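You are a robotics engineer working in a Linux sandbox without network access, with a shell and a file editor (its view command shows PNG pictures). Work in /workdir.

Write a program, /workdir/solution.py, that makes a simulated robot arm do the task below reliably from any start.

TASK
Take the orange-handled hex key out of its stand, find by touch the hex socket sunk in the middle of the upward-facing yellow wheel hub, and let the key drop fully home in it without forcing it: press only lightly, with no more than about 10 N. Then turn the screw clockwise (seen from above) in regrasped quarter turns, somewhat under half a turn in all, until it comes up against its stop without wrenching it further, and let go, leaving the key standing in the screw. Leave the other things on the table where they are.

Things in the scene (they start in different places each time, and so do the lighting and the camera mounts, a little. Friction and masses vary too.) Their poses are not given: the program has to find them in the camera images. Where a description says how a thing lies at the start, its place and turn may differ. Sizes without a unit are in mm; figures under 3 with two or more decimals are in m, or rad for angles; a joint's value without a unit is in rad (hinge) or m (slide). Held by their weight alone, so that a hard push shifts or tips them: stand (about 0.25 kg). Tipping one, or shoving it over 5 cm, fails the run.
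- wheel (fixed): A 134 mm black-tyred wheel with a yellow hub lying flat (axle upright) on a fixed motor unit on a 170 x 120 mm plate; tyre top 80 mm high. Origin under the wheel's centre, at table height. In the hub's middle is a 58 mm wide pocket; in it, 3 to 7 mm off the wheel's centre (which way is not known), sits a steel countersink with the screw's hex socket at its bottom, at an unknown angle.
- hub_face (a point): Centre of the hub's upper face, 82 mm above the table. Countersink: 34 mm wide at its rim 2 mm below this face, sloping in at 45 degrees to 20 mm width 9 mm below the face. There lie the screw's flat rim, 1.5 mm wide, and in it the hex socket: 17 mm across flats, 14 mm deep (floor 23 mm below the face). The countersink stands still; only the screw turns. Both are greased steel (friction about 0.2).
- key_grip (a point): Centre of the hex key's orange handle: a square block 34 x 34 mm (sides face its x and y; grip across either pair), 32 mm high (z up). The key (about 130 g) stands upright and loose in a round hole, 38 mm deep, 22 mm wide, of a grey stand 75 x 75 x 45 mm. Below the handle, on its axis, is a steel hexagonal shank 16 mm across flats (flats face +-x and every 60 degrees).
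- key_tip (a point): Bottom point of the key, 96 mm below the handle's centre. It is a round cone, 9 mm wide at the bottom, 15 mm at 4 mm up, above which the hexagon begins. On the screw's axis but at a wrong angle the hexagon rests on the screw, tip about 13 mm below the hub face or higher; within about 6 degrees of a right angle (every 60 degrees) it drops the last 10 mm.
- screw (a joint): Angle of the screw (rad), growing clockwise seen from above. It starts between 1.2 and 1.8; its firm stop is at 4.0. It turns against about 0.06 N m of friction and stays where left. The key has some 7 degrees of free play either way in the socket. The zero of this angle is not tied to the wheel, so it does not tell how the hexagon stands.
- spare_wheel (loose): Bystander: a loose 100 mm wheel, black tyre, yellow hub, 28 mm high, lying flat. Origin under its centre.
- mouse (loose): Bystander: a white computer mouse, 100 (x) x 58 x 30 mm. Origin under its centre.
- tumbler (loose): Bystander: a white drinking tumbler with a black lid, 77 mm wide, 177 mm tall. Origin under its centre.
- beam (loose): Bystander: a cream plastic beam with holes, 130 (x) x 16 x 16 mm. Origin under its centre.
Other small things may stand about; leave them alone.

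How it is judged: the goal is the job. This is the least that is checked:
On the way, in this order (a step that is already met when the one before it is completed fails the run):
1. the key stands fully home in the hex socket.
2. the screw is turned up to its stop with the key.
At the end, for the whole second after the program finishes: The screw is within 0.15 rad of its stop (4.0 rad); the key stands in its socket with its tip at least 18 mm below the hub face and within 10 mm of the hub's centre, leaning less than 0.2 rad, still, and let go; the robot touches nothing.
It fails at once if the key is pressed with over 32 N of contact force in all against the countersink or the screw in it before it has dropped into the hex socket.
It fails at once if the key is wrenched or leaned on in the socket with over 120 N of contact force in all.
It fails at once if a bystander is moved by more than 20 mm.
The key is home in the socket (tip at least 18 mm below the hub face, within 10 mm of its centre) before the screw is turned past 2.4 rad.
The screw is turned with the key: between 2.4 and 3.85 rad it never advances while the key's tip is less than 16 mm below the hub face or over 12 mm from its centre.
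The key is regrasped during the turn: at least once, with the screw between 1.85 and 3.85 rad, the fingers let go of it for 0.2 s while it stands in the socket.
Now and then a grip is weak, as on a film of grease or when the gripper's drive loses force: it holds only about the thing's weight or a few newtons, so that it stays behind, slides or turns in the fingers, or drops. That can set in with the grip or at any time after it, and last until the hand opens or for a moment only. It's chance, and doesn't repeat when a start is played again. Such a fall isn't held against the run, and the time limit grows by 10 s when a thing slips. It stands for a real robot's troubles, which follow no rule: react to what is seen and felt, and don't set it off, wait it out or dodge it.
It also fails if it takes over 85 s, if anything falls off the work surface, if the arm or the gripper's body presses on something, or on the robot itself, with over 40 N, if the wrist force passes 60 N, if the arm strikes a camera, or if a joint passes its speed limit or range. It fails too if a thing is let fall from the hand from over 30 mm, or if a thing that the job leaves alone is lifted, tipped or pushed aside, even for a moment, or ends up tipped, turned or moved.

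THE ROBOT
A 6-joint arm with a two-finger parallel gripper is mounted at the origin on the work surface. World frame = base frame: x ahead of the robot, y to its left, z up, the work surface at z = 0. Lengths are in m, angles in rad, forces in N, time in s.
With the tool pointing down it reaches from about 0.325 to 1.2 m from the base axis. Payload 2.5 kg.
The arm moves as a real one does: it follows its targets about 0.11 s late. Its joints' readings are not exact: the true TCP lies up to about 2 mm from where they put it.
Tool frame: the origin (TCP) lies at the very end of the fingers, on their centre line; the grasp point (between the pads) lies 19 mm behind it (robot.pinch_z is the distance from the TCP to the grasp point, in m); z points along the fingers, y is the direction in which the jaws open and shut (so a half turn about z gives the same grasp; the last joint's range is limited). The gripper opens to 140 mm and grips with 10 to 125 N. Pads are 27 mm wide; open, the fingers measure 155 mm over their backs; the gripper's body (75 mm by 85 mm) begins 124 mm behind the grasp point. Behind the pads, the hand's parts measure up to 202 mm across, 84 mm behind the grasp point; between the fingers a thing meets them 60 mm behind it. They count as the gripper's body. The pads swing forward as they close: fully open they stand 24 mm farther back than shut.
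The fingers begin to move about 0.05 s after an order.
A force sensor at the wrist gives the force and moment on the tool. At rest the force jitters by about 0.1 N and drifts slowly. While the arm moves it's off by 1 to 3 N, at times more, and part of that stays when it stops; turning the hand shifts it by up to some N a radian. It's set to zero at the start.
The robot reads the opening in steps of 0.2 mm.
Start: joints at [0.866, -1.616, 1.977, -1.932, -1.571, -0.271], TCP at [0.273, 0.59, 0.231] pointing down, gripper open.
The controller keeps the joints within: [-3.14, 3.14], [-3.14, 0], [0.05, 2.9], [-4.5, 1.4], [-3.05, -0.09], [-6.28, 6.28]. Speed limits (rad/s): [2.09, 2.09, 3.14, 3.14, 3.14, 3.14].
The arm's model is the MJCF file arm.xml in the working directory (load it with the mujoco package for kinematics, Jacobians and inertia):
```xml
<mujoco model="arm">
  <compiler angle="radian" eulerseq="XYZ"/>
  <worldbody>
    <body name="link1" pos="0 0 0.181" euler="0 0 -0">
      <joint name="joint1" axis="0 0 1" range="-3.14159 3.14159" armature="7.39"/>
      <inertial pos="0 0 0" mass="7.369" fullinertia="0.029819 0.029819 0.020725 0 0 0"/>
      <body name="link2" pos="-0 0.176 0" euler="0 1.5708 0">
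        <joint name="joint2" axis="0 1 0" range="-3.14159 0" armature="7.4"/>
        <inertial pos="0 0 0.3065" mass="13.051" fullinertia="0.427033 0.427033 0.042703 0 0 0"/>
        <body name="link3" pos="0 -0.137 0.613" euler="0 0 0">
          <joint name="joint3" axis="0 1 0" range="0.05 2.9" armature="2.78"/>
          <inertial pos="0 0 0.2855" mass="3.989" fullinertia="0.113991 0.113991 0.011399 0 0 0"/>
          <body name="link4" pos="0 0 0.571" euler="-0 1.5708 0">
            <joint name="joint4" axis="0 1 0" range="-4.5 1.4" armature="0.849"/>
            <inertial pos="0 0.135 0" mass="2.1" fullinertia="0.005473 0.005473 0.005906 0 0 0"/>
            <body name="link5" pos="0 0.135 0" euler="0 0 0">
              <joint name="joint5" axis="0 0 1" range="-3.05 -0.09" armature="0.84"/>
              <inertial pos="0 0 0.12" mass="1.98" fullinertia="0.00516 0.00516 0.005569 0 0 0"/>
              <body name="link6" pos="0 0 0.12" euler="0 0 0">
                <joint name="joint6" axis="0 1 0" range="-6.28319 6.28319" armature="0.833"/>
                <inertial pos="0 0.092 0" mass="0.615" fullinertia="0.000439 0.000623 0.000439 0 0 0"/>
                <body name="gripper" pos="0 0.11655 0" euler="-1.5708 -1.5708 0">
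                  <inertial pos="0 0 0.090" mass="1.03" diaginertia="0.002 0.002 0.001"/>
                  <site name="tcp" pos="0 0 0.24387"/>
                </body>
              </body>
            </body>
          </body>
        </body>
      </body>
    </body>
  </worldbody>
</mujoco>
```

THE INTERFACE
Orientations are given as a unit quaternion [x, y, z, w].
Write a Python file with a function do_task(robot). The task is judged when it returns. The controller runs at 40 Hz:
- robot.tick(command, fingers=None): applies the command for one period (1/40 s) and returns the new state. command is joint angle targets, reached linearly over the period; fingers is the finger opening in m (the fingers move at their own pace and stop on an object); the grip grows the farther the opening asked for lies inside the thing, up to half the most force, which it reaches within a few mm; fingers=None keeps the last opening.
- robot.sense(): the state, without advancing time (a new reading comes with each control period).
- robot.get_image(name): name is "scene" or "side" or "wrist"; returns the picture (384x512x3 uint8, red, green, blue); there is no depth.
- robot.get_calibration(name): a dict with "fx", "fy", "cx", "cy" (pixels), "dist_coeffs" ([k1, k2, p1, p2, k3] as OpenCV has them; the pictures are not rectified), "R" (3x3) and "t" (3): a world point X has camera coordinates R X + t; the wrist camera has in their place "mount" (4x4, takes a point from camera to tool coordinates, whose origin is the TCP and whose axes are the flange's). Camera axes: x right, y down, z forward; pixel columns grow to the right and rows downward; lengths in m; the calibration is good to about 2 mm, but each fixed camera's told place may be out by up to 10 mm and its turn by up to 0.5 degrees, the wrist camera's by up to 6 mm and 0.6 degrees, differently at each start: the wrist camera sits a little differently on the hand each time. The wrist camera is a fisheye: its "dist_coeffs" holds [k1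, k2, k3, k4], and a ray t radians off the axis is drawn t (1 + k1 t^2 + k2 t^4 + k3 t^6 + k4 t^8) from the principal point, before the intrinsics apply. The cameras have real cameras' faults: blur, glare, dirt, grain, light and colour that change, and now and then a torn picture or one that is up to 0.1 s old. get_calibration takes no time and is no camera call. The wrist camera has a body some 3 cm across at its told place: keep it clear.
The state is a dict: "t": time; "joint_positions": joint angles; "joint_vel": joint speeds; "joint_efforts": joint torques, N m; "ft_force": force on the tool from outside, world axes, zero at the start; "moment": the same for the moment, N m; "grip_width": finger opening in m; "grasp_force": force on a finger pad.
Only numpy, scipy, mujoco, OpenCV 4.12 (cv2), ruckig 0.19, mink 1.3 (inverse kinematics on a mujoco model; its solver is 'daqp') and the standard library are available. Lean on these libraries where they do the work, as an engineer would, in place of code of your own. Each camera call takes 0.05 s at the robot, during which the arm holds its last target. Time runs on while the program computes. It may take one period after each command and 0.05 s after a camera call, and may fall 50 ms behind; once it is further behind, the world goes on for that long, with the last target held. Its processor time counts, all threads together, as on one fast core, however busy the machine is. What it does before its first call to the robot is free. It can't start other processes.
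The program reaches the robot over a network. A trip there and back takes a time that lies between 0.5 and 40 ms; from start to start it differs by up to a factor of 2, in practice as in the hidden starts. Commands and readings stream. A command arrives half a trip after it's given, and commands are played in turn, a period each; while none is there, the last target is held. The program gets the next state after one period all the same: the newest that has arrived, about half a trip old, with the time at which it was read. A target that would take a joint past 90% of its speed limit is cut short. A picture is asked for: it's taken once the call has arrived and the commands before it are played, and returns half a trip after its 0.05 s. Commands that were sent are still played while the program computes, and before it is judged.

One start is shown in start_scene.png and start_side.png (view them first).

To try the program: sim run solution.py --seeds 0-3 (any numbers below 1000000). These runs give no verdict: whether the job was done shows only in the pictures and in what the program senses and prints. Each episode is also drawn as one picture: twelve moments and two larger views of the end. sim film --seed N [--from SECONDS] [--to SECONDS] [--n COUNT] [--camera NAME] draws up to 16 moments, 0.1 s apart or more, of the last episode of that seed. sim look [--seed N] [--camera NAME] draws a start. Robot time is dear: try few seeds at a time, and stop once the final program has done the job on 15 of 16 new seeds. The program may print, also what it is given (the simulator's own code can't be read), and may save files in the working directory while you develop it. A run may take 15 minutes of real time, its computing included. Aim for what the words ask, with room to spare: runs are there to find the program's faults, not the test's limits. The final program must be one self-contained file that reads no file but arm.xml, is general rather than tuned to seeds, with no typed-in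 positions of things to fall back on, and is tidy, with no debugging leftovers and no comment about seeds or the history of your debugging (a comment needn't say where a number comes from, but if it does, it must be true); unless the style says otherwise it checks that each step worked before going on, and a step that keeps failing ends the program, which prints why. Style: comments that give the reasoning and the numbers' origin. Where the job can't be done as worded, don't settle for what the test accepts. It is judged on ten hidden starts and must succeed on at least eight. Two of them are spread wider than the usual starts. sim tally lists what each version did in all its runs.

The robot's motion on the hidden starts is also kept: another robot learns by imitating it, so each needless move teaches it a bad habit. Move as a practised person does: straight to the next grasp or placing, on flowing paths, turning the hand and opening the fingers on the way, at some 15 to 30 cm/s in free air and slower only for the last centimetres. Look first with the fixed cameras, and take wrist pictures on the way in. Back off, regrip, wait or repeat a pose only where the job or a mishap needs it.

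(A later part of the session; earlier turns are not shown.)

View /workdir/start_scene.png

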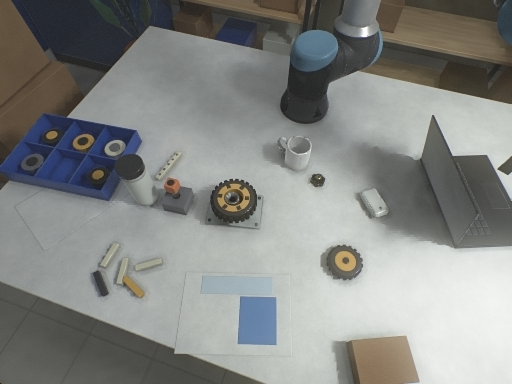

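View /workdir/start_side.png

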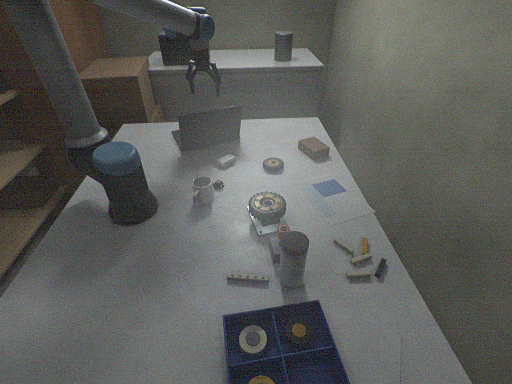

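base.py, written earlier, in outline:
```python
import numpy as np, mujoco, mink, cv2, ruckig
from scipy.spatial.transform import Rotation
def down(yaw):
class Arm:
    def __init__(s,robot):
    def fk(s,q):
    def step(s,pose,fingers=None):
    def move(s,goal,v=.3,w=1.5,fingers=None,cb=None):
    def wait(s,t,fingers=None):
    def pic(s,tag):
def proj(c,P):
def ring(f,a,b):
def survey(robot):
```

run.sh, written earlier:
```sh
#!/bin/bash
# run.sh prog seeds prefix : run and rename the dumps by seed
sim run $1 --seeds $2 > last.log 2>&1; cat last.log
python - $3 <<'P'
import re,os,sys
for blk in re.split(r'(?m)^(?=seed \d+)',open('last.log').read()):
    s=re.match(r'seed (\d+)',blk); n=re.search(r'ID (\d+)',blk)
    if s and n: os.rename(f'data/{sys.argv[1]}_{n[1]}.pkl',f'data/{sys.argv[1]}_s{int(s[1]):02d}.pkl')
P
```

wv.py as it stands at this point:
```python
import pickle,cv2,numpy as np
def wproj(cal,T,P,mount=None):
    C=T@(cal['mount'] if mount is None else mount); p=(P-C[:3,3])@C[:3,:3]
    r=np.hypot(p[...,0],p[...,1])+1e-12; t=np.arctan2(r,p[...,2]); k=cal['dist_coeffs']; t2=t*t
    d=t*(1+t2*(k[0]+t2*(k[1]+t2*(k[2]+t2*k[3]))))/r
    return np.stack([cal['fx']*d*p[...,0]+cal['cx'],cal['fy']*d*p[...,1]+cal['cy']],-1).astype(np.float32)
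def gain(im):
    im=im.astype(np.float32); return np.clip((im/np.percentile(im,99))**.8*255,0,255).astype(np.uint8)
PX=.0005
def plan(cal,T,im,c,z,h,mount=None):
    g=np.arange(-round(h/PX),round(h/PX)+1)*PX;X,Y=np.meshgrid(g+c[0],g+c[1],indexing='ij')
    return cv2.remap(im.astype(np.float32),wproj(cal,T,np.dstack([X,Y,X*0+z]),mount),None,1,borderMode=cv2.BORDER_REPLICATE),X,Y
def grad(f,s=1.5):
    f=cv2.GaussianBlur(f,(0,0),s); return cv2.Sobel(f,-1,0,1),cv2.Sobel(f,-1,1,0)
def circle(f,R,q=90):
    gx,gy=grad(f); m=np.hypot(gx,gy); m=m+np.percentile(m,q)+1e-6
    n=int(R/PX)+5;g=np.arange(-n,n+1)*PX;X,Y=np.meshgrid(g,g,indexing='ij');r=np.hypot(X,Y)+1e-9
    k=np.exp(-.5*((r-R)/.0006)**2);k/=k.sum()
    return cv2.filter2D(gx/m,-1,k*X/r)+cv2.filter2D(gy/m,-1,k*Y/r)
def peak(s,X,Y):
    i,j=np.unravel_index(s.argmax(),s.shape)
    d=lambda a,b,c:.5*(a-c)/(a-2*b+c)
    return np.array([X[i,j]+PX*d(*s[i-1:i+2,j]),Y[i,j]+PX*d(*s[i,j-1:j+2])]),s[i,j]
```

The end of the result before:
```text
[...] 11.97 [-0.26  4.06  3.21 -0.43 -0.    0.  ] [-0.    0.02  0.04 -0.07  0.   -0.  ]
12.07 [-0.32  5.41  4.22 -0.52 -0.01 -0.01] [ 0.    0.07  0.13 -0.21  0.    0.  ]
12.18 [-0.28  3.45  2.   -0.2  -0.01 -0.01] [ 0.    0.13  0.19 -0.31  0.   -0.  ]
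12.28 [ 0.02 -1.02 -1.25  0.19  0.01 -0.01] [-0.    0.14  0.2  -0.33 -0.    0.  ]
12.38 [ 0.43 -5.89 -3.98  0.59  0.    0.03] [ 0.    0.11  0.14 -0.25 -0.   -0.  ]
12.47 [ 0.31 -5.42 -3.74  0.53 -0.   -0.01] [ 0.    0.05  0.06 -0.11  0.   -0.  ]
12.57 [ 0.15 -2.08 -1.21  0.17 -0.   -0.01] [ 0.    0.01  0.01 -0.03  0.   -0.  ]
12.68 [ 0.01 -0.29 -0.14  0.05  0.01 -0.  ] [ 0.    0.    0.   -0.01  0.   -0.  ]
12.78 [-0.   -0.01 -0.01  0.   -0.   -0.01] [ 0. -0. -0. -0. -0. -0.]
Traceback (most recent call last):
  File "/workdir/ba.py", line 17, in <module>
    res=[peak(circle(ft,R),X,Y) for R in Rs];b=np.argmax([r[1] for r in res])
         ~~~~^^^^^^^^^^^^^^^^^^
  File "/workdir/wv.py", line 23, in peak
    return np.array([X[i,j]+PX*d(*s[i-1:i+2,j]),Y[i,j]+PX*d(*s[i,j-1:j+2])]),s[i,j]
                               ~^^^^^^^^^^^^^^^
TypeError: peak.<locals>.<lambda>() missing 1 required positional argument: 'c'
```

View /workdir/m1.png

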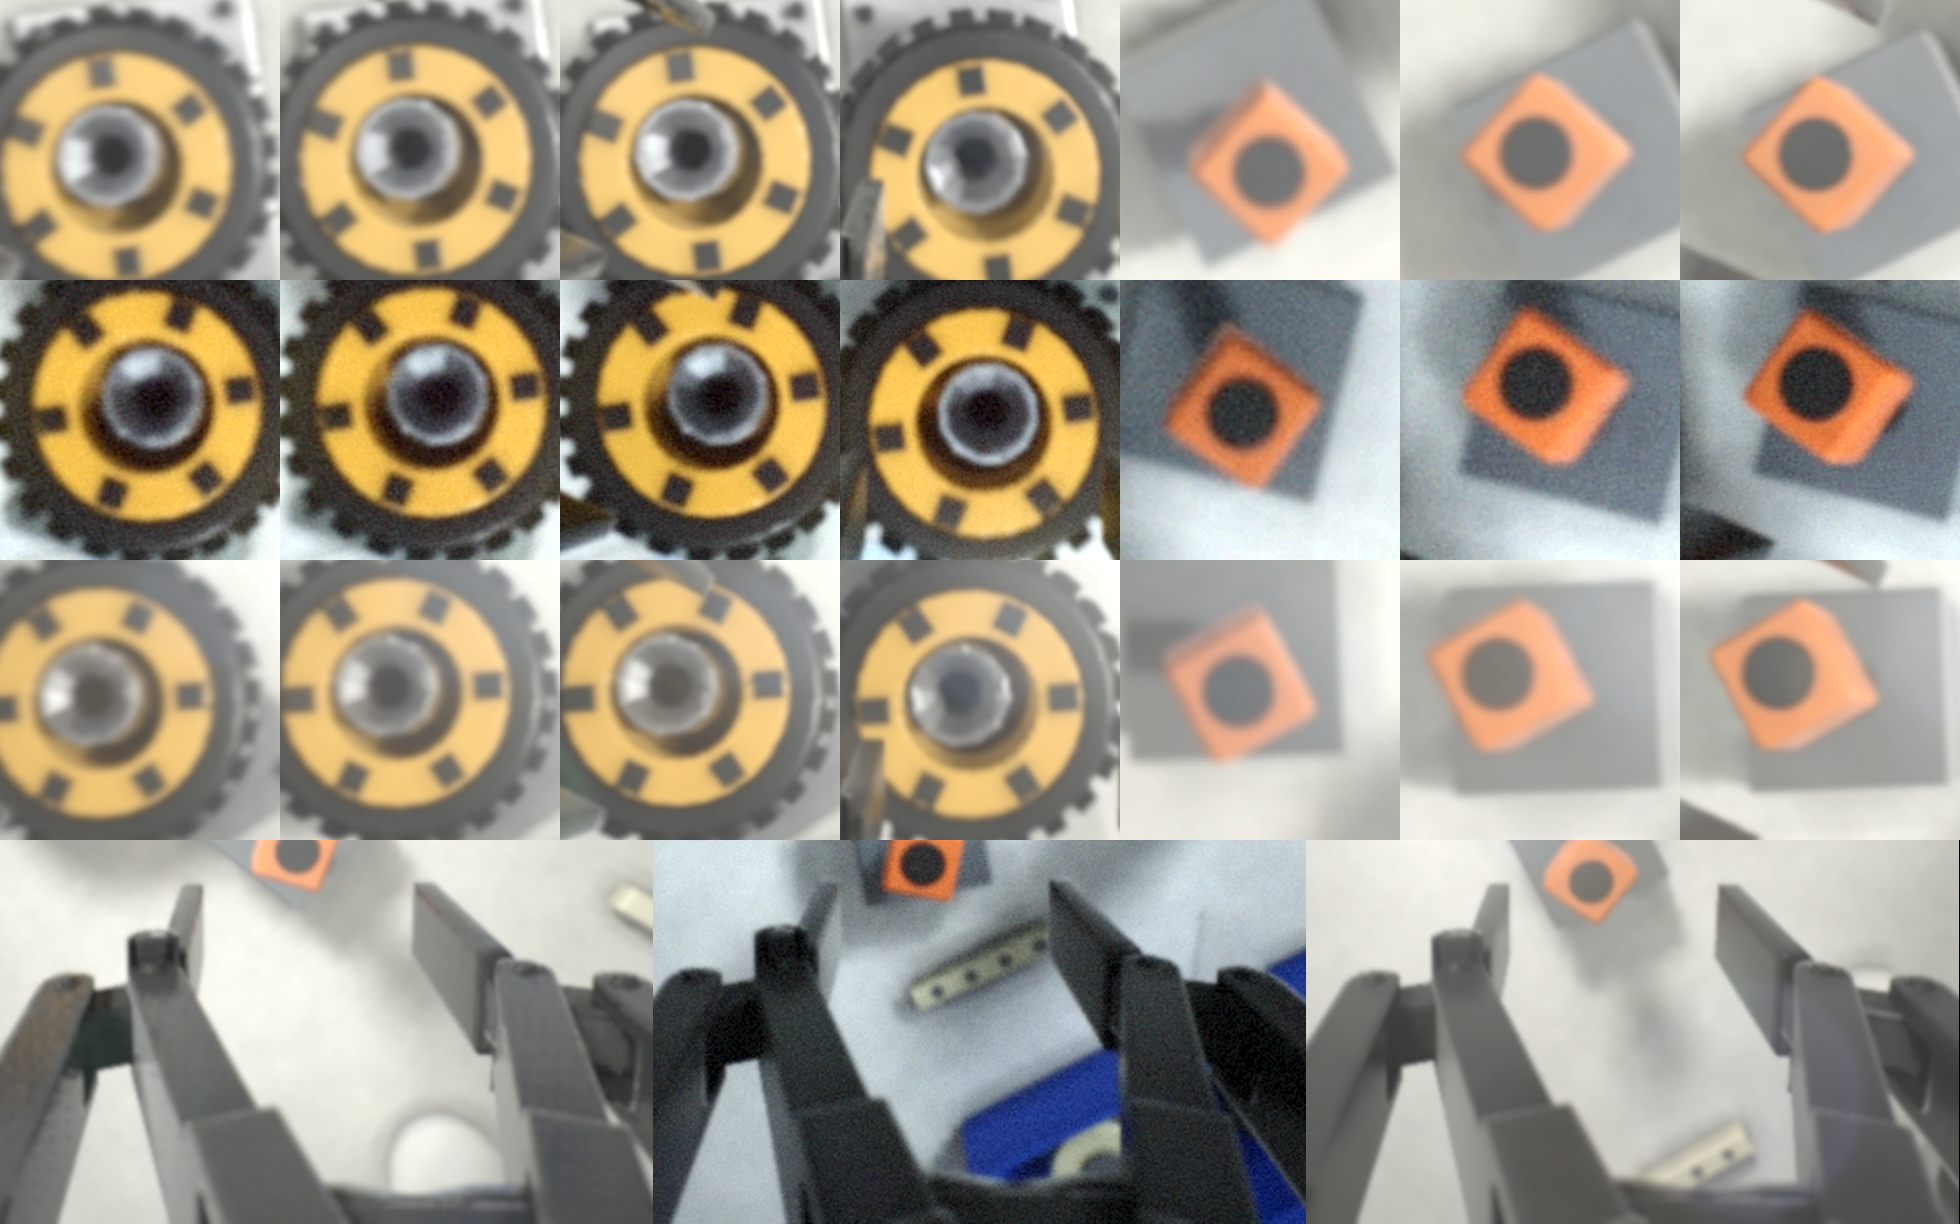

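```bash
cd /workdir; sed -i 's/    i,j=np.unravel_index(s.argmax(),s.shape)/    s=s.copy();m=40;s[:m]=s[-m:]=s[:,:m]=s[:,-m:]=-1;i,j=np.unravel_index(s.argmax(),s.shape)/' wv.py; python ba.py
```

View /workdir/m1.png

```text
1 [488.7   52.47] 0.55 49.75
2 [484.01  49.24] 0.58 21.75
1 [489.28  52.3 ] 0.56 49.5
2 [484.57  48.85] 0.6 21.75
1 [494.57  56.33] 0.54 49.5
2 [489.4   52.66] 0.56 21.5
0 [593.15 -95.22] 0.68 10.25
0 [587.79 -99.05] 0.7 10.25
0 [588.21 -99.25] 0.74 10.5
data/ex1_s00.pkl [  3.05  -1.79   2.02   0.07   0.29   0.07 589.15 -95.4  490.53  55.94 485.69  52.49] 0.10202573350900956
1 [620.62 115.24] 0.53 49.5
2 [617.4  117.83] 0.57 21.5
1 [620.95 115.34] 0.53 49.25
2 [617.43 118.01] 0.55 21.5
1 [629.31 111.58] 0.54 49.25
2 [625.32 113.54] 0.6 21.5
0 [ 434.26 -314.93] 0.69 10.25
0 [ 425.68 -311.12] 0.71 10.5
0 [ 425.76 -311.06] 0.76 10.5
data/ex1_s01.pkl [   2.05    4.48    0.77    0.11    0.03   -0.05  431.17 -310.41  626.33  116.07  622.73  118.43] 0.1488937655595269
1 [605.11  51.79] 0.54 49.25
2 [602.08  48.46] 0.55 21.5
1 [604.78  51.98] 0.53 49.0
2 [601.75  48.52] 0.57 21.5
1 [609.46  57.63] 0.53 49.25
2 [605.95  53.92] 0.54 21.25
0 [ 505.54 -136.  ] 0.7 10.25
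0 [ 500.63 -141.9 ] 0.69 10.25
0 [ 500.33 -141.71] 0.73 10.5
data/ex1_s02.pkl [   3.32    0.51    1.31    0.07   -0.31   -0.08  501.28 -137.57  605.33   56.3   602.14   52.79] 0.10527311929960076
```

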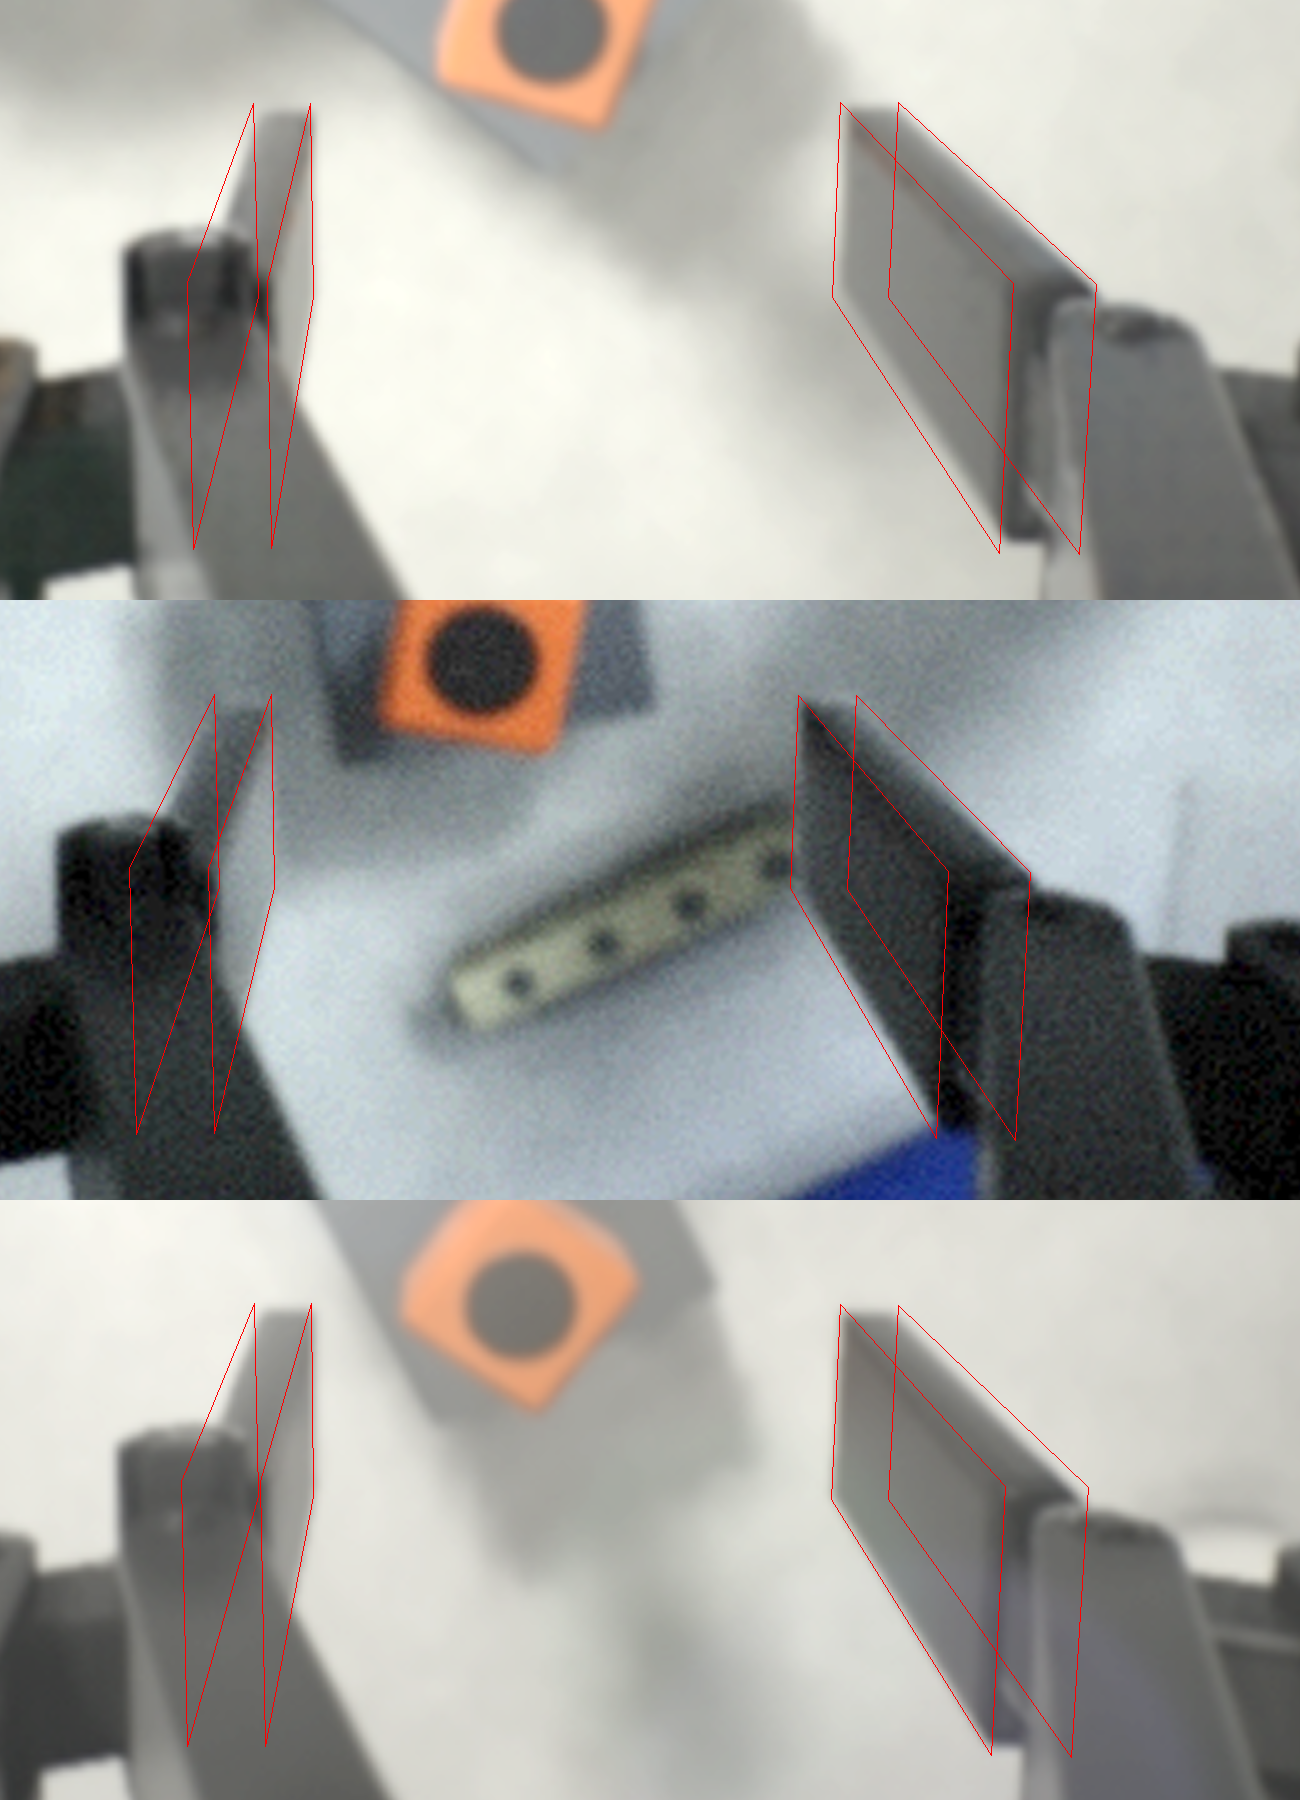

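```bash
cd /workdir; cat > t2.py <<'E'
from wv import *
import glob,time
from scipy.ndimage import map_coordinates
from scipy.optimize import least_squares
from base import proj
np.set_printoptions(precision=2,suppress=True,linewidth=200)
def outline(w):
    z=-.024*(w/.14)**2.3-.0005; a,b,f=w/2+.0004,w/2+.007,.013
    E=[]
    for s,L in ((1,.055),(-1,.03)):
        c=[(f,b,z-L),(f,b,z),(f,a,z),(-f,a,z),(-f,a,z-L)]
        c=np.array(c)*[1,s,1]
        for p,q in zip(c[:-1],c[1:]):
            if s<0:p,q=q,p
            E.append([p+(q-p)*t for t in np.linspace(.15,.85,9)])
    return np.array(E)
def padscore(cal,im,w,G):
    E=outline(w); uv=wproj(cal,np.eye(4),E[None]-G[:,None,None])
    t=wproj(cal,np.eye(4),E); t=t[:,-1]-t[:,0]; t/=np.linalg.norm(t,axis=1)[:,None]
    g=np.log(cv2.cvtColor(im,cv2.COLOR_RGB2GRAY).astype(np.float32)+5); gv,gu=grad(g,.8); m=np.hypot(gu,gv); m+=np.percentile(m[200:],85)
    uv=uv.reshape(len(G),-1,2); S=lambda f:cv2.remap(f/m,uv,None,1).reshape(len(G),*E.shape[:2])
    return (-S(gu)*t[:,1,None]+S(gv)*t[:,0,None]).mean((1,2))
g=np.arange(-.009,.0091,.0003);G=np.stack([*np.meshgrid(g,g),np.zeros((len(g),)*2)],-1).reshape(-1,3)
BA=[[3.05,-1.79,2.02,0.07,0.29],[2.05,4.48,0.77,.11,.03],[3.32,.51,1.31,.07,-.31]]
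for f,b in zip(sorted(glob.glob('data/ex1_s*')),BA):
    d=pickle.load(open(f,'rb'));print('expected',b[0]+.31*b[2]+b[3]*3.9*1.08,b[1]-.08*b[2]+b[4]*3.9)
    for x in d['pics'][-6:]:
        t=time.process_time();s=padscore(d['cal']['wrist'] if 'wrist' in d['cal'] else d['cal'],x['im'],x['b']['grip_width'],G);print(x['tag'],G[s.argmax()]*1e3,s.max(),time.process_time()-t)
d=pickle.load(open('data/fix_s01.pkl','rb'))
for a,b in (((428,107),(167,119)),((437,128),(231,107))):
    r=least_squares(lambda P:np.r_[proj(d['cal']['scene'],P).astype(float)-a,proj(d['cal']['side'],P).astype(float)-b],[.3,.4,.2],diff_step=1e-3);print(r.x,r.fun)
cv2.imwrite('m1.png',np.hstack([cv2.resize(gain(d['scene'][0])[80:260,380:512],None,fx=4,fy=4),cv2.resize(gain(d['side'][0])[30:210,130:280],None,fx=4,fy=4)])[...,::-1])
# tumbler
from base import X,Y,S,ring
for f in sorted(glob.glob('data/fix_s*')):
    d=pickle.load(open(f,'rb'));T=[]
    for c in ('scene','side'):
        v=np.log(d[c][0].max(2).astype(np.float32)+8)
        O=lambda z:cv2.remap(v,proj(d['cal'][c],np.dstack([X,Y,X*0+z])),None,1,borderMode=cv2.BORDER_REPLICATE)
        K=cv2.getStructuringElement(cv2.MORPH_ELLIPSE,(15,15))
        lid=cv2.dilate(cv2.blur(O(.172),(2,2)),K); body=cv2.erode(O(.06),np.ones((7,7),np.uint8))
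        gx,gy=grad(O(.172),.7);m=np.hypot(gx,gy)+.5
        g=np.arange(-13,14)*S;A,B=np.meshgrid(g,g,indexing='ij');r=np.hypot(A,B)+1e-9;k=np.exp(-.5*((r-.04)/.003)**2);k/=k.sum()
        e=cv2.filter2D(gx/m,-1,k*A/r)+cv2.filter2D(gy/m,-1,k*B/r)
        T.append(np.clip(body-lid,0,.6)*np.clip(e,0,1))
    def pk(s):
        s=s.copy();o=[]
        for _ in range(2):
            i=np.unravel_index(s.argmax(),s.shape);o.append((X[i],Y[i],s[i]));s[np.hypot(X-X[i],Y-Y[i])<.07]=-9
        return '(%.3f %.3f) %.2f/%.2f'%(*o[0],o[1][2])
    D=lambda s:cv2.dilate(s,np.ones((5,5),np.uint8))
    print(f[-7:-4],pk(T[0]),pk(T[1]),pk(T[0]+D(T[1])))
E
python t2.py
```

View /workdir/m1.png

```text
expected 3.97104 -0.8206
w [ 4.5 -1.2  0. ] 0.5563769 0.06749747000000017
w [ 5.1 -2.4  0. ] 0.24837048 0.06826915299999992
w [ 5.1 -3.3  0. ] 0.29711273 0.04860272099999996
k [ 3.9 -1.2  0. ] 0.6378769 0.04755170200000003
k [ 3.9 -1.5  0. ] 0.6757239 0.0476203260000001
k [ 4.5 -1.5  0. ] 0.5985534 0.04886922800000004
expected 2.75202 4.5354
w [4.5 3.6 0. ] 0.3892831 0.04658216199999998
w [4.2 2.4 0. ] 0.38715208 0.04720457599999994
w [3.9 3.9 0. ] 0.42226565 0.044498317000000176
k [2.4 4.8 0. ] 0.52507484 0.045412811999999914
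k [3.6 4.2 0. ] 0.47620085 0.051773827000000106
k [3.9 5.7 0. ] 0.36975276 0.04937837700000003
expected 4.0209399999999995 -0.8038000000000001
w [ 5.1 -0.9  0. ] 0.58669746 0.04693533399999983
w [ 5.7 -1.8  0. ] 0.35320473 0.04998381200000024
w [ 5.1 -1.5  0. ] 0.53911376 0.04531826100000025
k [ 5.7 -0.6  0. ] 0.53455037 0.048996589999999784
k [ 4.5 -0.9  0. ] 0.7893817 0.042596124000000124
k [ 4.5 -0.9  0. ] 0.78584576 0.04474503899999993
[0.16 0.4  0.21] [ 0.18 -0.38  0.46  0.55]
[0.41 0.36 0.34] [ -4.1    8.23 -12.81 -14.05]
s00 (0.580 -0.362) 0.40/0.17 (0.748 0.038) 0.19/0.16 (0.580 -0.362) 0.56/0.22
s01 (0.644 -0.306) 0.43/0.20 (0.580 -0.122) 0.31/0.27 (0.640 -0.310) 0.57/0.31
s02 (0.628 -0.306) 0.42/0.23 (0.628 -0.326) 0.20/0.19 (0.628 -0.310) 0.58/0.23
s03 (0.624 -0.342) 0.41/0.22 (0.748 0.046) 0.24/0.17 (0.624 -0.346) 0.46/0.24
s04 (0.628 -0.370) 0.31/0.26 (0.872 0.378) 0.12/0.12 (0.628 -0.370) 0.31/0.26
s05 (0.660 -0.346) 0.44/0.22 (0.528 -0.082) 0.26/0.18 (0.660 -0.346) 0.44/0.26
s06 (0.664 -0.374) 0.33/0.26 (0.656 -0.374) 0.32/0.31 (0.664 -0.374) 0.64/0.31
s07 (0.628 -0.362) 0.35/0.24 (0.524 -0.058) 0.20/0.16 (0.628 -0.362) 0.43/0.25
s08 (0.620 -0.326) 0.40/0.23 (0.876 0.250) 0.19/0.17 (0.620 -0.326) 0.44/0.25
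s09 (0.596 -0.314) 0.41/0.22 (0.732 0.070) 0.19/0.13 (0.596 -0.314) 0.41/0.22
s10 (0.640 -0.314) 0.43/0.21 (0.768 0.106) 0.19/0.12 (0.640 -0.314) 0.43/0.28
s11 (0.580 -0.374) 0.39/0.31 (0.768 0.098) 0.15/0.14 (0.580 -0.374) 0.39/0.31
s12 (0.660 -0.310) 0.43/0.21 (0.432 -0.194) 0.26/0.19 (0.660 -0.310) 0.48/0.26
s13 (0.672 -0.398) 0.39/0.26 (0.580 -0.134) 0.23/0.15 (0.672 -0.398) 0.39/0.26
s14 (0.644 -0.310) 0.44/0.23 (0.608 -0.146) 0.26/0.22 (0.644 -0.310) 0.44/0.26
s15 (0.660 -0.338) 0.44/0.28 (0.724 0.082) 0.20/0.16 (0.660 -0.338) 0.44/0.28
s16 (0.640 -0.290) 0.42/0.17 (0.532 -0.142) 0.22/0.21 (0.640 -0.290) 0.42/0.22
s17 (0.664 -0.374) 0.33/0.24 (0.572 -0.190) 0.25/0.20 (0.660 -0.374) 0.47/0.25
s18 (0.588 -0.362) 0.35/0.21 (0.536 -0.078) 0.27/0.17 (0.588 -0.362) 0.35/0.27
s19 (0.616 -0.330) 0.42/0.18 (0.440 -0.058) 0.30/0.23 (0.616 -0.334) 0.44/0.30
s20 (0.632 -0.370) 0.34/0.22 (0.740 0.062) 0.21/0.19 (0.632 -0.374) 0.44/0.22
s21 (0.644 -0.370) 0.32/0.17 (0.476 -0.074) 0.27/0.21 (0.644 -0.370) 0.32/0.27
s22 (0.640 -0.286) 0.41/0.23 (0.644 -0.294) 0.38/0.30 (0.640 -0.286) 0.79/0.43
s23 (0.596 -0.298) 0.41/0.20 (0.740 0.054) 0.21/0.15 (0.596 -0.298) 0.43/0.21
```

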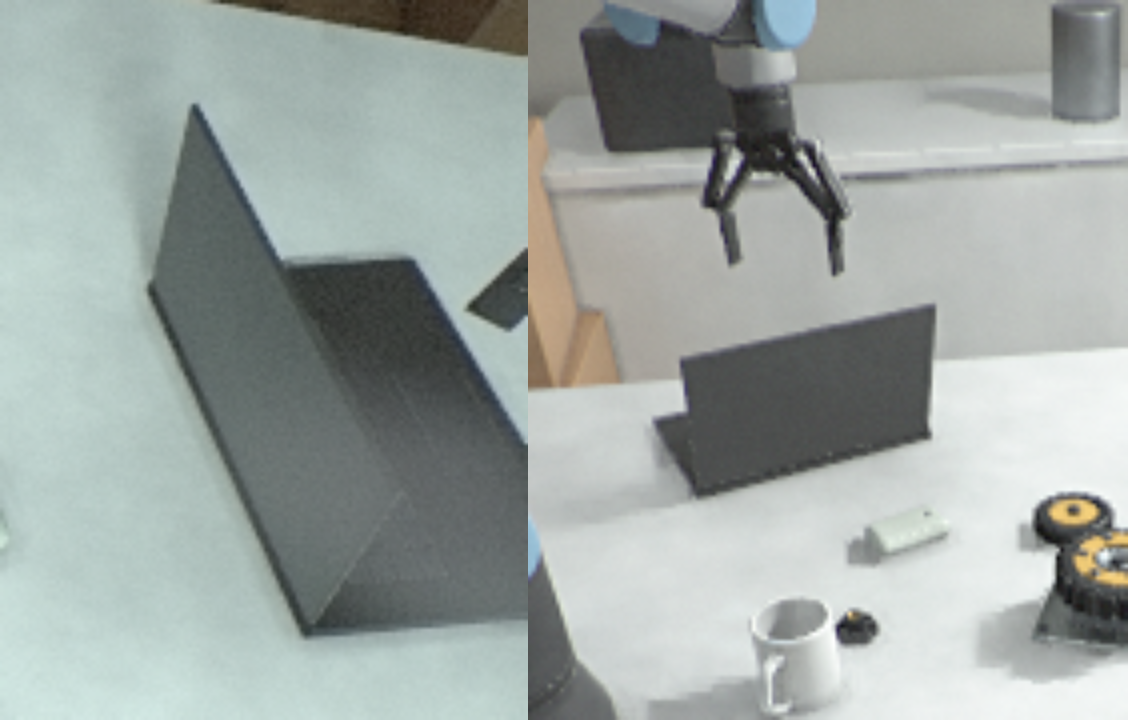

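```bash
cd /workdir; cat > p1.py <<'E'
"""Take the hex key from its stand, seat it in the hub's screw by touch and turn the screw home."""
import cv2
import mink
import mujoco
import numpy as np
import ruckig

cv2.setNumThreads(1)

DT = 0.025

# ---- Geometry, from the task's description (m) ----
HUB_Z = 0.082                       # hub face
RIM_Z = HUB_Z - 0.002               # countersink rim
REST_Z = HUB_Z - 0.013              # key tip, with the hexagon resting on the screw
FLOOR_Z = HUB_Z - 0.023             # socket floor
STAND_TOP_Z = 0.045
STAND_FLOOR_Z = STAND_TOP_Z - 0.038
HANDLE_W = 0.034
KEY_LEN = 0.096 + 0.016             # tip to the top of the handle
TUMBLER_H, TUMBLER_R = 0.177, 0.0385

# ---- Radii measured in wrist pictures (m) ----
CAP_R = 0.0104                      # dark disc on top of the handle
HUB_R = 0.0493                      # outer edge of the yellow hub
SINK_R = 0.0215                     # outer edge of the steel countersink

# ---- Grip ----
GRIP_DEPTH = 0.038
TIP_BELOW = KEY_LEN - GRIP_DEPTH
OPEN = 0.070
SHUT = 0.028


class Failure(Exception):
    """A step could not be done; the text says why."""


def wrap(angle, period):
    return (angle + period / 2) % period - period / 2


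def turned(v, yaw):
    c, s = np.cos(yaw), np.sin(yaw)
    return np.array([c * v[0] - s * v[1], s * v[0] + c * v[1]])


def pointing_down(yaw):
    c, s = np.cos(yaw), np.sin(yaw)
    return np.array([[c, s, 0.0], [s, -c, 0.0], [0.0, 0.0, -1.0]])


class Plan:
    """A square grid on a horizontal plane."""

    def __init__(self, centre, half, step):
        self.step = step
        ticks = np.arange(-round(half / step), round(half / step) + 1) * step
        self.x, self.y = np.meshgrid(centre[0] + ticks, centre[1] + ticks, indexing="ij")

    def points(self, z):
        return np.dstack([self.x, self.y, np.full_like(self.x, z)])

    def distance(self, xy):
        return np.hypot(self.x - xy[0], self.y - xy[1])

    def _kernel_grid(self, radius):
        kernel = Plan((0, 0), radius + 4 * self.step, self.step)
        return kernel.x, kernel.y, kernel.distance((0, 0)) + 1e-9

    def ring_mean(self, field, inner, outer):
        r = self._kernel_grid(outer)[2]
        kernel = ((r >= inner) & (r <= outer)).astype(np.float32)
        return cv2.filter2D(field, -1, kernel / kernel.sum())

    def circle_score(self, field, radius, blur=1.5):
        gx, gy = edges(field, blur)
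        x, y, r = self._kernel_grid(radius)
        kernel = np.exp(-0.5 * ((r - radius) / self.step) ** 2)
        kernel /= kernel.sum()
        return cv2.filter2D(gx, -1, kernel * x / r) + cv2.filter2D(gy, -1, kernel * y / r)

    def peak(self, score, allowed=True):
        inner = np.where(allowed, score, -np.inf)[1:-1, 1:-1]
        i, j = np.add(np.unravel_index(inner.argmax(), inner.shape), 1)

        def vertex(a, b, c):
            return np.clip(0.5 * (a - c) / min(a - 2 * b + c, -1e-9), -0.5, 0.5)

        shift = [vertex(*score[i - 1:i + 2, j]), vertex(*score[i, j - 1:j + 2])]
        return np.array([self.x[i, j], self.y[i, j]]) + self.step * np.array(shift), score[i, j]


def edges(field, blur):
    field = cv2.GaussianBlur(field, (0, 0), blur)
    gx, gy = cv2.Sobel(field, -1, 0, 1), cv2.Sobel(field, -1, 1, 0)
    size = np.hypot(gx, gy)
    size += np.percentile(size[::2, ::2], 90) + 1e-6
    return gx / size, gy / size


def resample(image, pixels):
    return cv2.remap(image, pixels.astype(np.float32), None, cv2.INTER_LINEAR,
                     borderMode=cv2.BORDER_REPLICATE)


class FixedView:
    def __init__(self, robot, name):
        self.cal = robot.get_calibration(name)
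        self.image = robot.get_image(name).astype(np.float32)

    def pixels(self, points):
        c = self.cal
        p = points @ c["R"].T + c["t"]
        x, y = p[..., 0] / p[..., 2], p[..., 1] / p[..., 2]
        k1, k2, p1, p2, k3 = c["dist_coeffs"]
        r = x * x + y * y
        s = 1 + r * (k1 + r * (k2 + r * k3))
        return np.stack([c["fx"] * (x * s + 2 * p1 * x * y + p2 * (r + 2 * x * x)) + c["cx"],
                         c["fy"] * (y * s + p1 * (r + 2 * y * y) + 2 * p2 * x * y) + c["cy"]], -1)

    def colours(self, plan, z):
        view = resample(self.image, self.pixels(plan.points(z)))
        return cv2.split(view / (np.median(view[::4, ::4].reshape(-1, 3), axis=0) + 1))


def orangeness(r, g, b):
    return np.clip(5 * (r - g - 0.5 * abs(g - b)) / (r + g + b + 0.3), 0, 1)


def survey(robot):
    plan = Plan((0.55, -0.05), 0.55, 0.005)
    reach = plan.distance((0, 0))
    table = (reach > 0.25) & (plan.x > 0.15) & (plan.x < 0.9)
    views = [FixedView(robot, name) for name in ("scene", "side")]
    key_score = hub_score = 0
    for view in views:
        orange = orangeness(*view.colours(plan, STAND_FLOOR_Z + 0.096))
        key_score += plan.ring_mean(orange, 0, 0.02) - plan.ring_mean(orange, 0.035, 0.05)
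        r, g, b = view.colours(plan, HUB_Z)
        yellow = np.clip(4 * (np.minimum(r, 1.5 * g) - b) / (r + g + b + 0.3), 0, 1)
        hub_score += (plan.ring_mean(yellow, 0.030, 0.046) - 0.5 * plan.ring_mean(yellow, 0, 0.014)
                      - 0.5 * plan.ring_mean(yellow, 0.054, 0.066))
    key, key_quality = plan.peak(key_score, table)
    hub, hub_quality = plan.peak(hub_score, table)
    lid, body = (np.log(np.max(views[0].colours(plan, z), axis=0) + 0.05) for z in (0.172, 0.06))
    lid_light = cv2.dilate(cv2.blur(lid, (2, 2)), cv2.getStructuringElement(cv2.MORPH_ELLIPSE, (11, 11)))
    contrast = np.clip(cv2.erode(body, np.ones((5, 5))) - lid_light, 0, 0.6)
    tumbler, q = plan.peak(contrast * np.clip(plan.circle_score(lid, TUMBLER_R, 0.6), 0, 1), table)
    print('survey',key,key_quality,hub,hub_quality,tumbler,q)
    return key, hub, tumbler


class WristCamera:
    def __init__(self, arm):
        self.arm = arm
        self.cal = arm.robot.get_calibration("wrist")
        self.shift = np.zeros(3)
        self.shifts = Plan((0, 0), 0.010, 0.0005)
        self.pad_votes = 0

    def snap(self):
        robot = self.arm.robot
        before = robot.sense()
        self.image = robot.get_image("wrist").astype(np.float32)
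        after = robot.sense()
        share = np.clip(1 - 0.05 / max(after["t"] - before["t"], 0.05), 0, 1)
        self.tool = self.arm.tool_frame((1 - share) * before["joint_positions"] + share * after["joint_positions"])
        self.opening = after["grip_width"]

    def pixels(self, in_tool):
        c = self.cal
        p = (in_tool - c["mount"][:3, 3]) @ c["mount"][:3, :3]
        r = np.hypot(p[..., 0], p[..., 1]) + 1e-12
        t = np.arctan2(r, p[..., 2])
        scale = t * np.polyval([*c["dist_coeffs"][::-1], 1], t * t) / r
        return np.stack([c["fx"] * scale * p[..., 0] + c["cx"], c["fy"] * scale * p[..., 1] + c["cy"]], -1)

    def colours(self, plan, z):
        in_tool = (plan.points(z) - self.tool[:3, 3]) @ self.tool[:3, :3]
        return cv2.split(resample(self.image, self.pixels(in_tool - self.shift)))

    def calibrate(self):
        tip = -0.024 * (self.opening / 0.14) ** 2.3 - 0.0005
        inner, outer, half = self.opening / 2 + 0.0004, self.opening / 2 + 0.007, 0.013
        outline = []
        for side, length in ((1, 0.055), (-1, 0.030)):
            corners = np.array([(half, outer, tip - length), (half, outer, tip), (half, inner, tip),
                                (-half, inner, tip), (-half, inner, tip - length)])[::side] * [1, side, 1]
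            outline += [np.linspace(a, b, 11)[2:-2] for a, b in zip(corners, corners[1:])]
        outline = np.array(outline)
        along = self.pixels(outline[:, -1]) - self.pixels(outline[:, 0])
        along /= np.linalg.norm(along, axis=1, keepdims=True)
        gv, gu = edges(np.log(cv2.cvtColor(self.image, cv2.COLOR_RGB2GRAY) + 5), 0.8)
        pixels = self.pixels(outline.reshape(1, -1, 3) - self.shifts.points(0).reshape(-1, 1, 3))
        along = np.repeat(along, outline.shape[1], axis=0)
        outward = resample(gv, pixels) * along[:, 0] - resample(gu, pixels) * along[:, 1]
        self.pad_votes = self.pad_votes + outward.mean(axis=1).reshape(self.shifts.x.shape)
        self.shift[:2], q = self.shifts.peak(self.pad_votes)
        print('shift',self.shift*1e3,q)

    def find_handle(self, near, top_z, radius):
        plan = Plan(near, radius + 0.03, 0.0006)
        r, _, b = self.colours(plan, top_z)
        warm = r - b
        filled = plan.ring_mean(warm, 0.012, 0.016) - plan.ring_mean(warm, 0, 0.008)
        allowed = (plan.distance(near) < radius) & (filled > 0.5 * filled.max())
        xy, quality = plan.peak(plan.circle_score(warm, CAP_R), allowed)
        gx, gy = edges(warm, 1.5)
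        normal = (gx + 1j * gy)[abs(plan.distance(xy) - 0.021) < 0.006]
        angle, weight = np.angle(normal), abs(normal) ** 3
        yaw = np.angle(np.sum(weight * np.exp(4j * angle))) / 4
        for _ in range(3):
            off = wrap(angle - yaw, np.pi / 2)
            yaw += np.average(off, weights=weight * np.exp(-(off / 0.2) ** 2) + 1e-12)
        print('handle',xy,yaw,quality)
        return (xy, yaw) if quality > 0.4 else None

    def find_socket(self, near):
        plan = Plan(near, 0.09, 0.0008)
        r, _, b = self.colours(plan, HUB_Z)
        hub, hub_quality = plan.peak(plan.circle_score(b - r, HUB_R), plan.distance(near) < 0.038)
        plan = Plan(hub, 0.035, 0.0005)
        b = self.colours(plan, RIM_Z)[2]
        xy, quality = plan.peak(plan.circle_score(-b, SINK_R), plan.distance(hub) < 0.009)
        print('socket',hub,hub_quality,xy,quality)
        return xy if min(hub_quality, quality) > 0.2 else None


class Arm:
    def __init__(self, robot):
        self.model = mujoco.MjModel.from_xml_path("arm.xml")
        self.data = mujoco.MjData(self.model)
        self.ik = mink.Configuration(self.model)
        self.ik_task = mink.FrameTask("tcp", "site", position_cost=1.0, orientation_cost=1.0)
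        self.otg = ruckig.Ruckig(4, DT)
        self.robot = robot
        self.state = robot.sense()
        self.ik.update(self.state["joint_positions"])
        frame = self.tool_frame(self.state["joint_positions"])
        self.target = np.r_[frame[:3, 3], np.arctan2(frame[1, 0], frame[0, 0])]
        self.pose = self.target.copy()
        self.velocity, self.acceleration = np.zeros(4), np.zeros(4)
        self.fingers = None

    def tool_frame(self, q):
        self.data.qpos[:] = q
        mujoco.mj_kinematics(self.model, self.data)
        frame = np.eye(4)
        frame[:3, :3], frame[:3, 3] = self.data.site_xmat[0].reshape(3, 3), self.data.site_xpos[0]
        return frame

    def step(self, target):
        target = np.array(target, float)
        self.velocity, self.acceleration = (target - self.target) / DT, np.zeros(4)
        self.target = target
        self.ik_task.set_target(mink.SE3.from_rotation_and_translation(
            mink.SO3.from_matrix(pointing_down(target[3])), target[:3]))
        for _ in range(2):
            self.ik.integrate_inplace(mink.solve_ik(self.ik, [self.ik_task], 1.0, "daqp", limits=[]), 1.0)
        self.state = self.robot.tick(self.ik.q, self.fingers)
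        frame = self.tool_frame(self.state["joint_positions"])
        yaw = np.arctan2(frame[1, 0], frame[0, 0])
        self.pose = np.r_[frame[:3, 3], target[3] + wrap(yaw - target[3], 2 * np.pi)]

    def wait(self, seconds):
        for _ in range(round(seconds / DT)):
            self.step(self.target)

    def glide(self, goal, speed=0.28, within=0.0, until=None, spin=1.8):
        goal = np.array(goal, float)
        request, result = ruckig.InputParameter(4), ruckig.OutputParameter(4)
        request.current_position, request.target_position = self.target, goal
        request.current_velocity, request.current_acceleration = self.velocity, self.acceleration
        way = abs(goal - self.target)[:3]
        request.max_velocity = [*(speed * np.maximum(way / (np.linalg.norm(way) + 1e-9), 0.6)), spin]
        request.max_acceleration, request.max_jerk = [0.8, 0.8, 0.8, 6.0], [6.0, 6.0, 6.0, 40.0]
        request.synchronization = ruckig.Synchronization.Phase
        self.otg.reset()
        while True:
            status = self.otg.update(request, result)
            result.pass_to_input(request)
            self.step(result.new_position)
            self.velocity, self.acceleration = np.array(result.new_velocity), np.array(result.new_acceleration)
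            if until and until():
                return False
            left = (goal - self.target) * [1, 1, 1, 0.05]
            if status != ruckig.Result.Working or np.linalg.norm(left) < within:
                return True
E
cat > rec.py <<'E'
import pickle,numpy as np,traceback
np.set_printoptions(precision=4,suppress=True,linewidth=200)
class Rec:
    def __init__(s,r): s.r=r; s.log=[]; s.pics=[]; s.pinch_z=r.pinch_z; s.f=None; s.hook=None; s.info=lambda:{}
    def sense(s): return s.r.sense()
    def get_calibration(s,n): return s.r.get_calibration(n)
    def get_image(s,n):
        a=s.r.sense(); im=s.r.get_image(n); s.pics.append(dict(name=n,im=im,a=a,b=s.r.sense())); return im
    def tick(s,q,f=None):
        if s.hook: f=s.hook(s,f)
        st=s.r.tick(q,f); s.log.append(dict(st,q=np.array(q),fing=f,**s.info())); return st
def run(fn,robot,prefix,hook=None):
    r=Rec(robot); r.hook=hook
    try: fn(r)
    except Exception: print(traceback.format_exc())
    finally:
        cal={c:robot.get_calibration(c) for c in ('scene','side','wrist')}
        n=int(abs(cal['scene']['t'][0])*1e7)
        pickle.dump(dict(log=r.log,pics=r.pics,cal=cal),open(f'/workdir/data/{prefix}_{n}.pkl','wb')); print('ID',n)
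E
cat > ex2.py <<'E'
import sys; sys.path.insert(0,'/workdir')
import rec
from p1 import *
def job(robot):
    a=Arm(robot);cam=WristCamera(a);key,hub,tum=survey(robot);y=a.target[3]
    top=STAND_FLOOR_Z+KEY_LEN
    a.glide([*key,.25,y],until=lambda:np.linalg.norm(a.target[:2]-key)<.3)
    a.fingers=OPEN
    a.glide([*key,.195,y],within=.012)
    cam.snap();cam.calibrate();key,ky=cam.find_handle(key,top,.04);y+=wrap(ky-y,np.pi/2)
    a.glide([*key,.135,y],within=.003)
    cam.snap();cam.calibrate();key,ky=cam.find_handle(key,top,.015);y+=wrap(ky-y,np.pi/2)
    a.glide([*key,top-GRIP_DEPTH,y],speed=.15);a.wait(.1)
    a.fingers=SHUT;a.wait(.8)
    cam.snap();h,_=cam.find_handle(key,top,.015);print('inhand',turned(h-a.pose[:2],-y)*1e3)
    a.glide([*key,.2,y],within=.04)
    a.glide([*hub,.2,y],within=.015)
    cam.snap();s=cam.find_socket(hub)
    a.wait(.3);cam.snap();s=cam.find_socket(hub)
    h,_=cam.find_handle(a.pose[:2],a.pose[2]+GRIP_DEPTH,.015);e=turned(h-a.pose[:2],-y);print('inhand',e*1e3)
    a.glide([*(s-turned(e,y)),RIM_Z+TIP_BELOW,y]);a.wait(.4)
    cam.snap();cam.find_socket(hub)
    F0=a.state['ft_force'].copy();F=lambda:a.state['ft_force']-F0
    print('descend',a.state['t'])
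    while F()[2]<4 and a.target[2]>FLOOR_Z+TIP_BELOW-.003: a.step(a.target+[0,0,-.004*DT,0])
    a.wait(.6);print('contact',a.state['t'],a.pose[2]-TIP_BELOW,F())
    a.glide(a.target+[0,0,.0012,0]);a.wait(.3)
    c=a.target.copy()
    for d in ([1,0],[-1,0],[0,1],[0,-1]):
        v=np.r_[turned(d,y),0,0]
        while np.linalg.norm(F()[:2])<4 and np.linalg.norm(a.target-c)<.004: a.step(a.target+v*.003*DT)
        a.wait(.3);print(d,a.state['t'],(a.target-c)*1e3,F());a.glide(c)
    a.wait(.2)
def do_task(robot): rec.run(job,robot,'ex2')
E
./run.sh ex2.py 3-5 ex2
python -c "import matplotlib; print(matplotlib.__version__)"
```

```text
seed 3: ran (22.07 s)
  peaks (forces smoothed over 0.04 s; joint_speed as a share of its limit): {'wrist_N': 7.32, 'joint_speed': 0.34}
  printed:
    survey [ 0.5039 -0.309 ] 0.9547571 [0.5336 0.0642] 0.7052121 [ 0.625  -0.3421] 0.35186684
    shift [0.8567 0.1124 0.    ] 0.6900781673691544
    handle [ 0.499  -0.3094] -0.08795122 0.88804424
    shift [0.9343 0.151  0.    ] 1.3934716356576566
    handle [ 0.4989 -0.3088] -0.08391799 0.6565474
    handle [ 0.4993 -0.3093] -0.053990394 0.72214854
    inhand [-0.2192 -0.1488]
    socket [0.5275 0.0686] 0.49150348 [0.5307 0.0691] 0.5413002
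    socket [0.5272 0.0676] 0.4600839 [0.5306 0.0691] 0.5639285
    handle [0.5297 0.05  ] -0.024779182 0.6142225
    inhand [-0.2083 -0.1617]
    socket [0.5271 0.068 ] 0.4005423 [0.5306 0.07  ] 0.42099327
    descend 9.8667
    contact 13.425 0.06891693121716427 [-1.7235  0.0788  7.4873]
    [1, 0] 15.1 [0.22   2.6158 0.     0.    ] [-0.7407 -5.0941  2.3782]
    [-1, 0] 17.0 [-0.3395 -4.0357  0.      0.    ] [0.4183 2.9668 1.6107]
    [0, 1] 18.475 [-2.6158  0.22    0.      0.    ] [ 4.5073 -1.5068  1.9869]
    [0, -1] 20.275 [ 3.7368 -0.3143  0.      0.    ] [-5.9426 -0.5484  4.8936]
    ID 1955395
seed 4: ran (21.85 s)
  peaks (forces smoothed over 0.04 s; joint_speed as a share of its limit): {'wrist_N': 6.24, 'joint_speed': 0.51}
  printed:
    survey [ 0.463  -0.2602] 0.8194225 [ 0.6517 -0.0258] 0.9855901 [ 0.6281 -0.3693] 0.26019523
    shift [-1.6513  0.2196  0.    ] 0.6811807474200535
    handle [ 0.4656 -0.2564] 0.422884 0.8757223
    shift [-1.5403  0.1733  0.    ] 1.3054202316840482
    handle [ 0.4665 -0.2574] 0.42750147 0.65847707
    handle [ 0.467 -0.257] 0.4217693 0.7003554
    inhand [0.5428 0.4537]
    socket [ 0.6576 -0.0237] 0.537709 [ 0.6529 -0.0253] 0.57034194
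    socket [ 0.6571 -0.0236] 0.50513226 [ 0.6531 -0.0248] 0.54173976
    handle [ 0.6417 -0.0353] 0.5036046 0.53561866
    inhand [0.643 0.464]
    socket [ 0.6574 -0.0233] 0.44743368 [ 0.6527 -0.0253] 0.4057411
    descend 9.5333
    contact 13.1167 0.0684074264925853 [1.7046 0.4947 0.4441]
    [1, 0] 15.1917 [3.4808 1.5858 0.     0.    ] [-4.7519 -2.5174  4.1297]
    [-1, 0] 16.8667 [-3.003  -1.3682  0.      0.    ] [4.1529 2.6205 2.3212]
    [0, 1] 18.5167 [-1.3371  2.9348  0.      0.    ] [ 2.3434 -4.1871  2.0761]
    [0, -1] 20.0667 [ 1.2127 -2.6618  0.      0.    ] [-1.6521  5.3285  3.2376]
    ID 1503623
seed 5: ran (22.37 s)
  peaks (forces smoothed over 0.04 s; joint_speed as a share of its limit): {'wrist_N': 5.8, 'joint_speed': 0.37}
  printed:
    survey [ 0.4535 -0.3043] 1.2169662 [0.5639 0.1534] 1.3038828 [ 0.6602 -0.3469] 0.39339498
    shift [-4.3069 -1.171   0.    ] 0.7900629418261216
    handle [ 0.455  -0.2986] -0.20619431 0.8573973
    shift [-4.1361 -1.1471  0.    ] 1.382262278568254
    handle [ 0.4552 -0.2989] -0.19862454 0.67330337
    handle [ 0.455  -0.2986] -0.16560194 0.681515
    inhand [0.3995 0.4727]
    socket [0.5648 0.1523] 0.41754574 [0.5648 0.1487] 0.55272484
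    socket [0.5646 0.1521] 0.494297 [0.5646 0.1489] 0.4690398
    handle [0.5555 0.1413] -0.1221594 0.53948754
    inhand [0.3054 0.3096]
    socket [0.5644 0.1522] 0.40130258 [0.5641 0.15  ] 0.32571548
    descend 10.0583
    contact 13.575 0.06897711938457818 [-1.6011 -0.3235  6.7165]
    [1, 0] 15.35 [0.5772 2.8675 0.     0.    ] [-2.4617 -4.4769  2.8081]
    [-1, 0] 17.25 [-0.7992 -3.9704  0.      0.    ] [0.0653 4.1595 3.1073]
    [0, 1] 19.2 [-3.9704  0.7992  0.      0.    ] [ 2.9842 -0.9933  2.3318]
    [0, -1] 20.6 [ 2.3528 -0.4736  0.      0.    ] [-5.4253  0.2857  4.0984]
    ID 2079044
seed 3 drawn, picture: /workdir/pics/film_44_3.png
seed 4 drawn, picture: /workdir/pics/film_44_4.png
seed 5 drawn, picture: /workdir/pics/film_44_5.png
3 run
Traceback (most recent call last):
  File "<string>", line 1, in <module>
    import matplotlib; print(matplotlib.__version__)
    ^^^^^^^^^^^^^^^^^
ModuleNotFoundError: No module named 'matplotlib'
```

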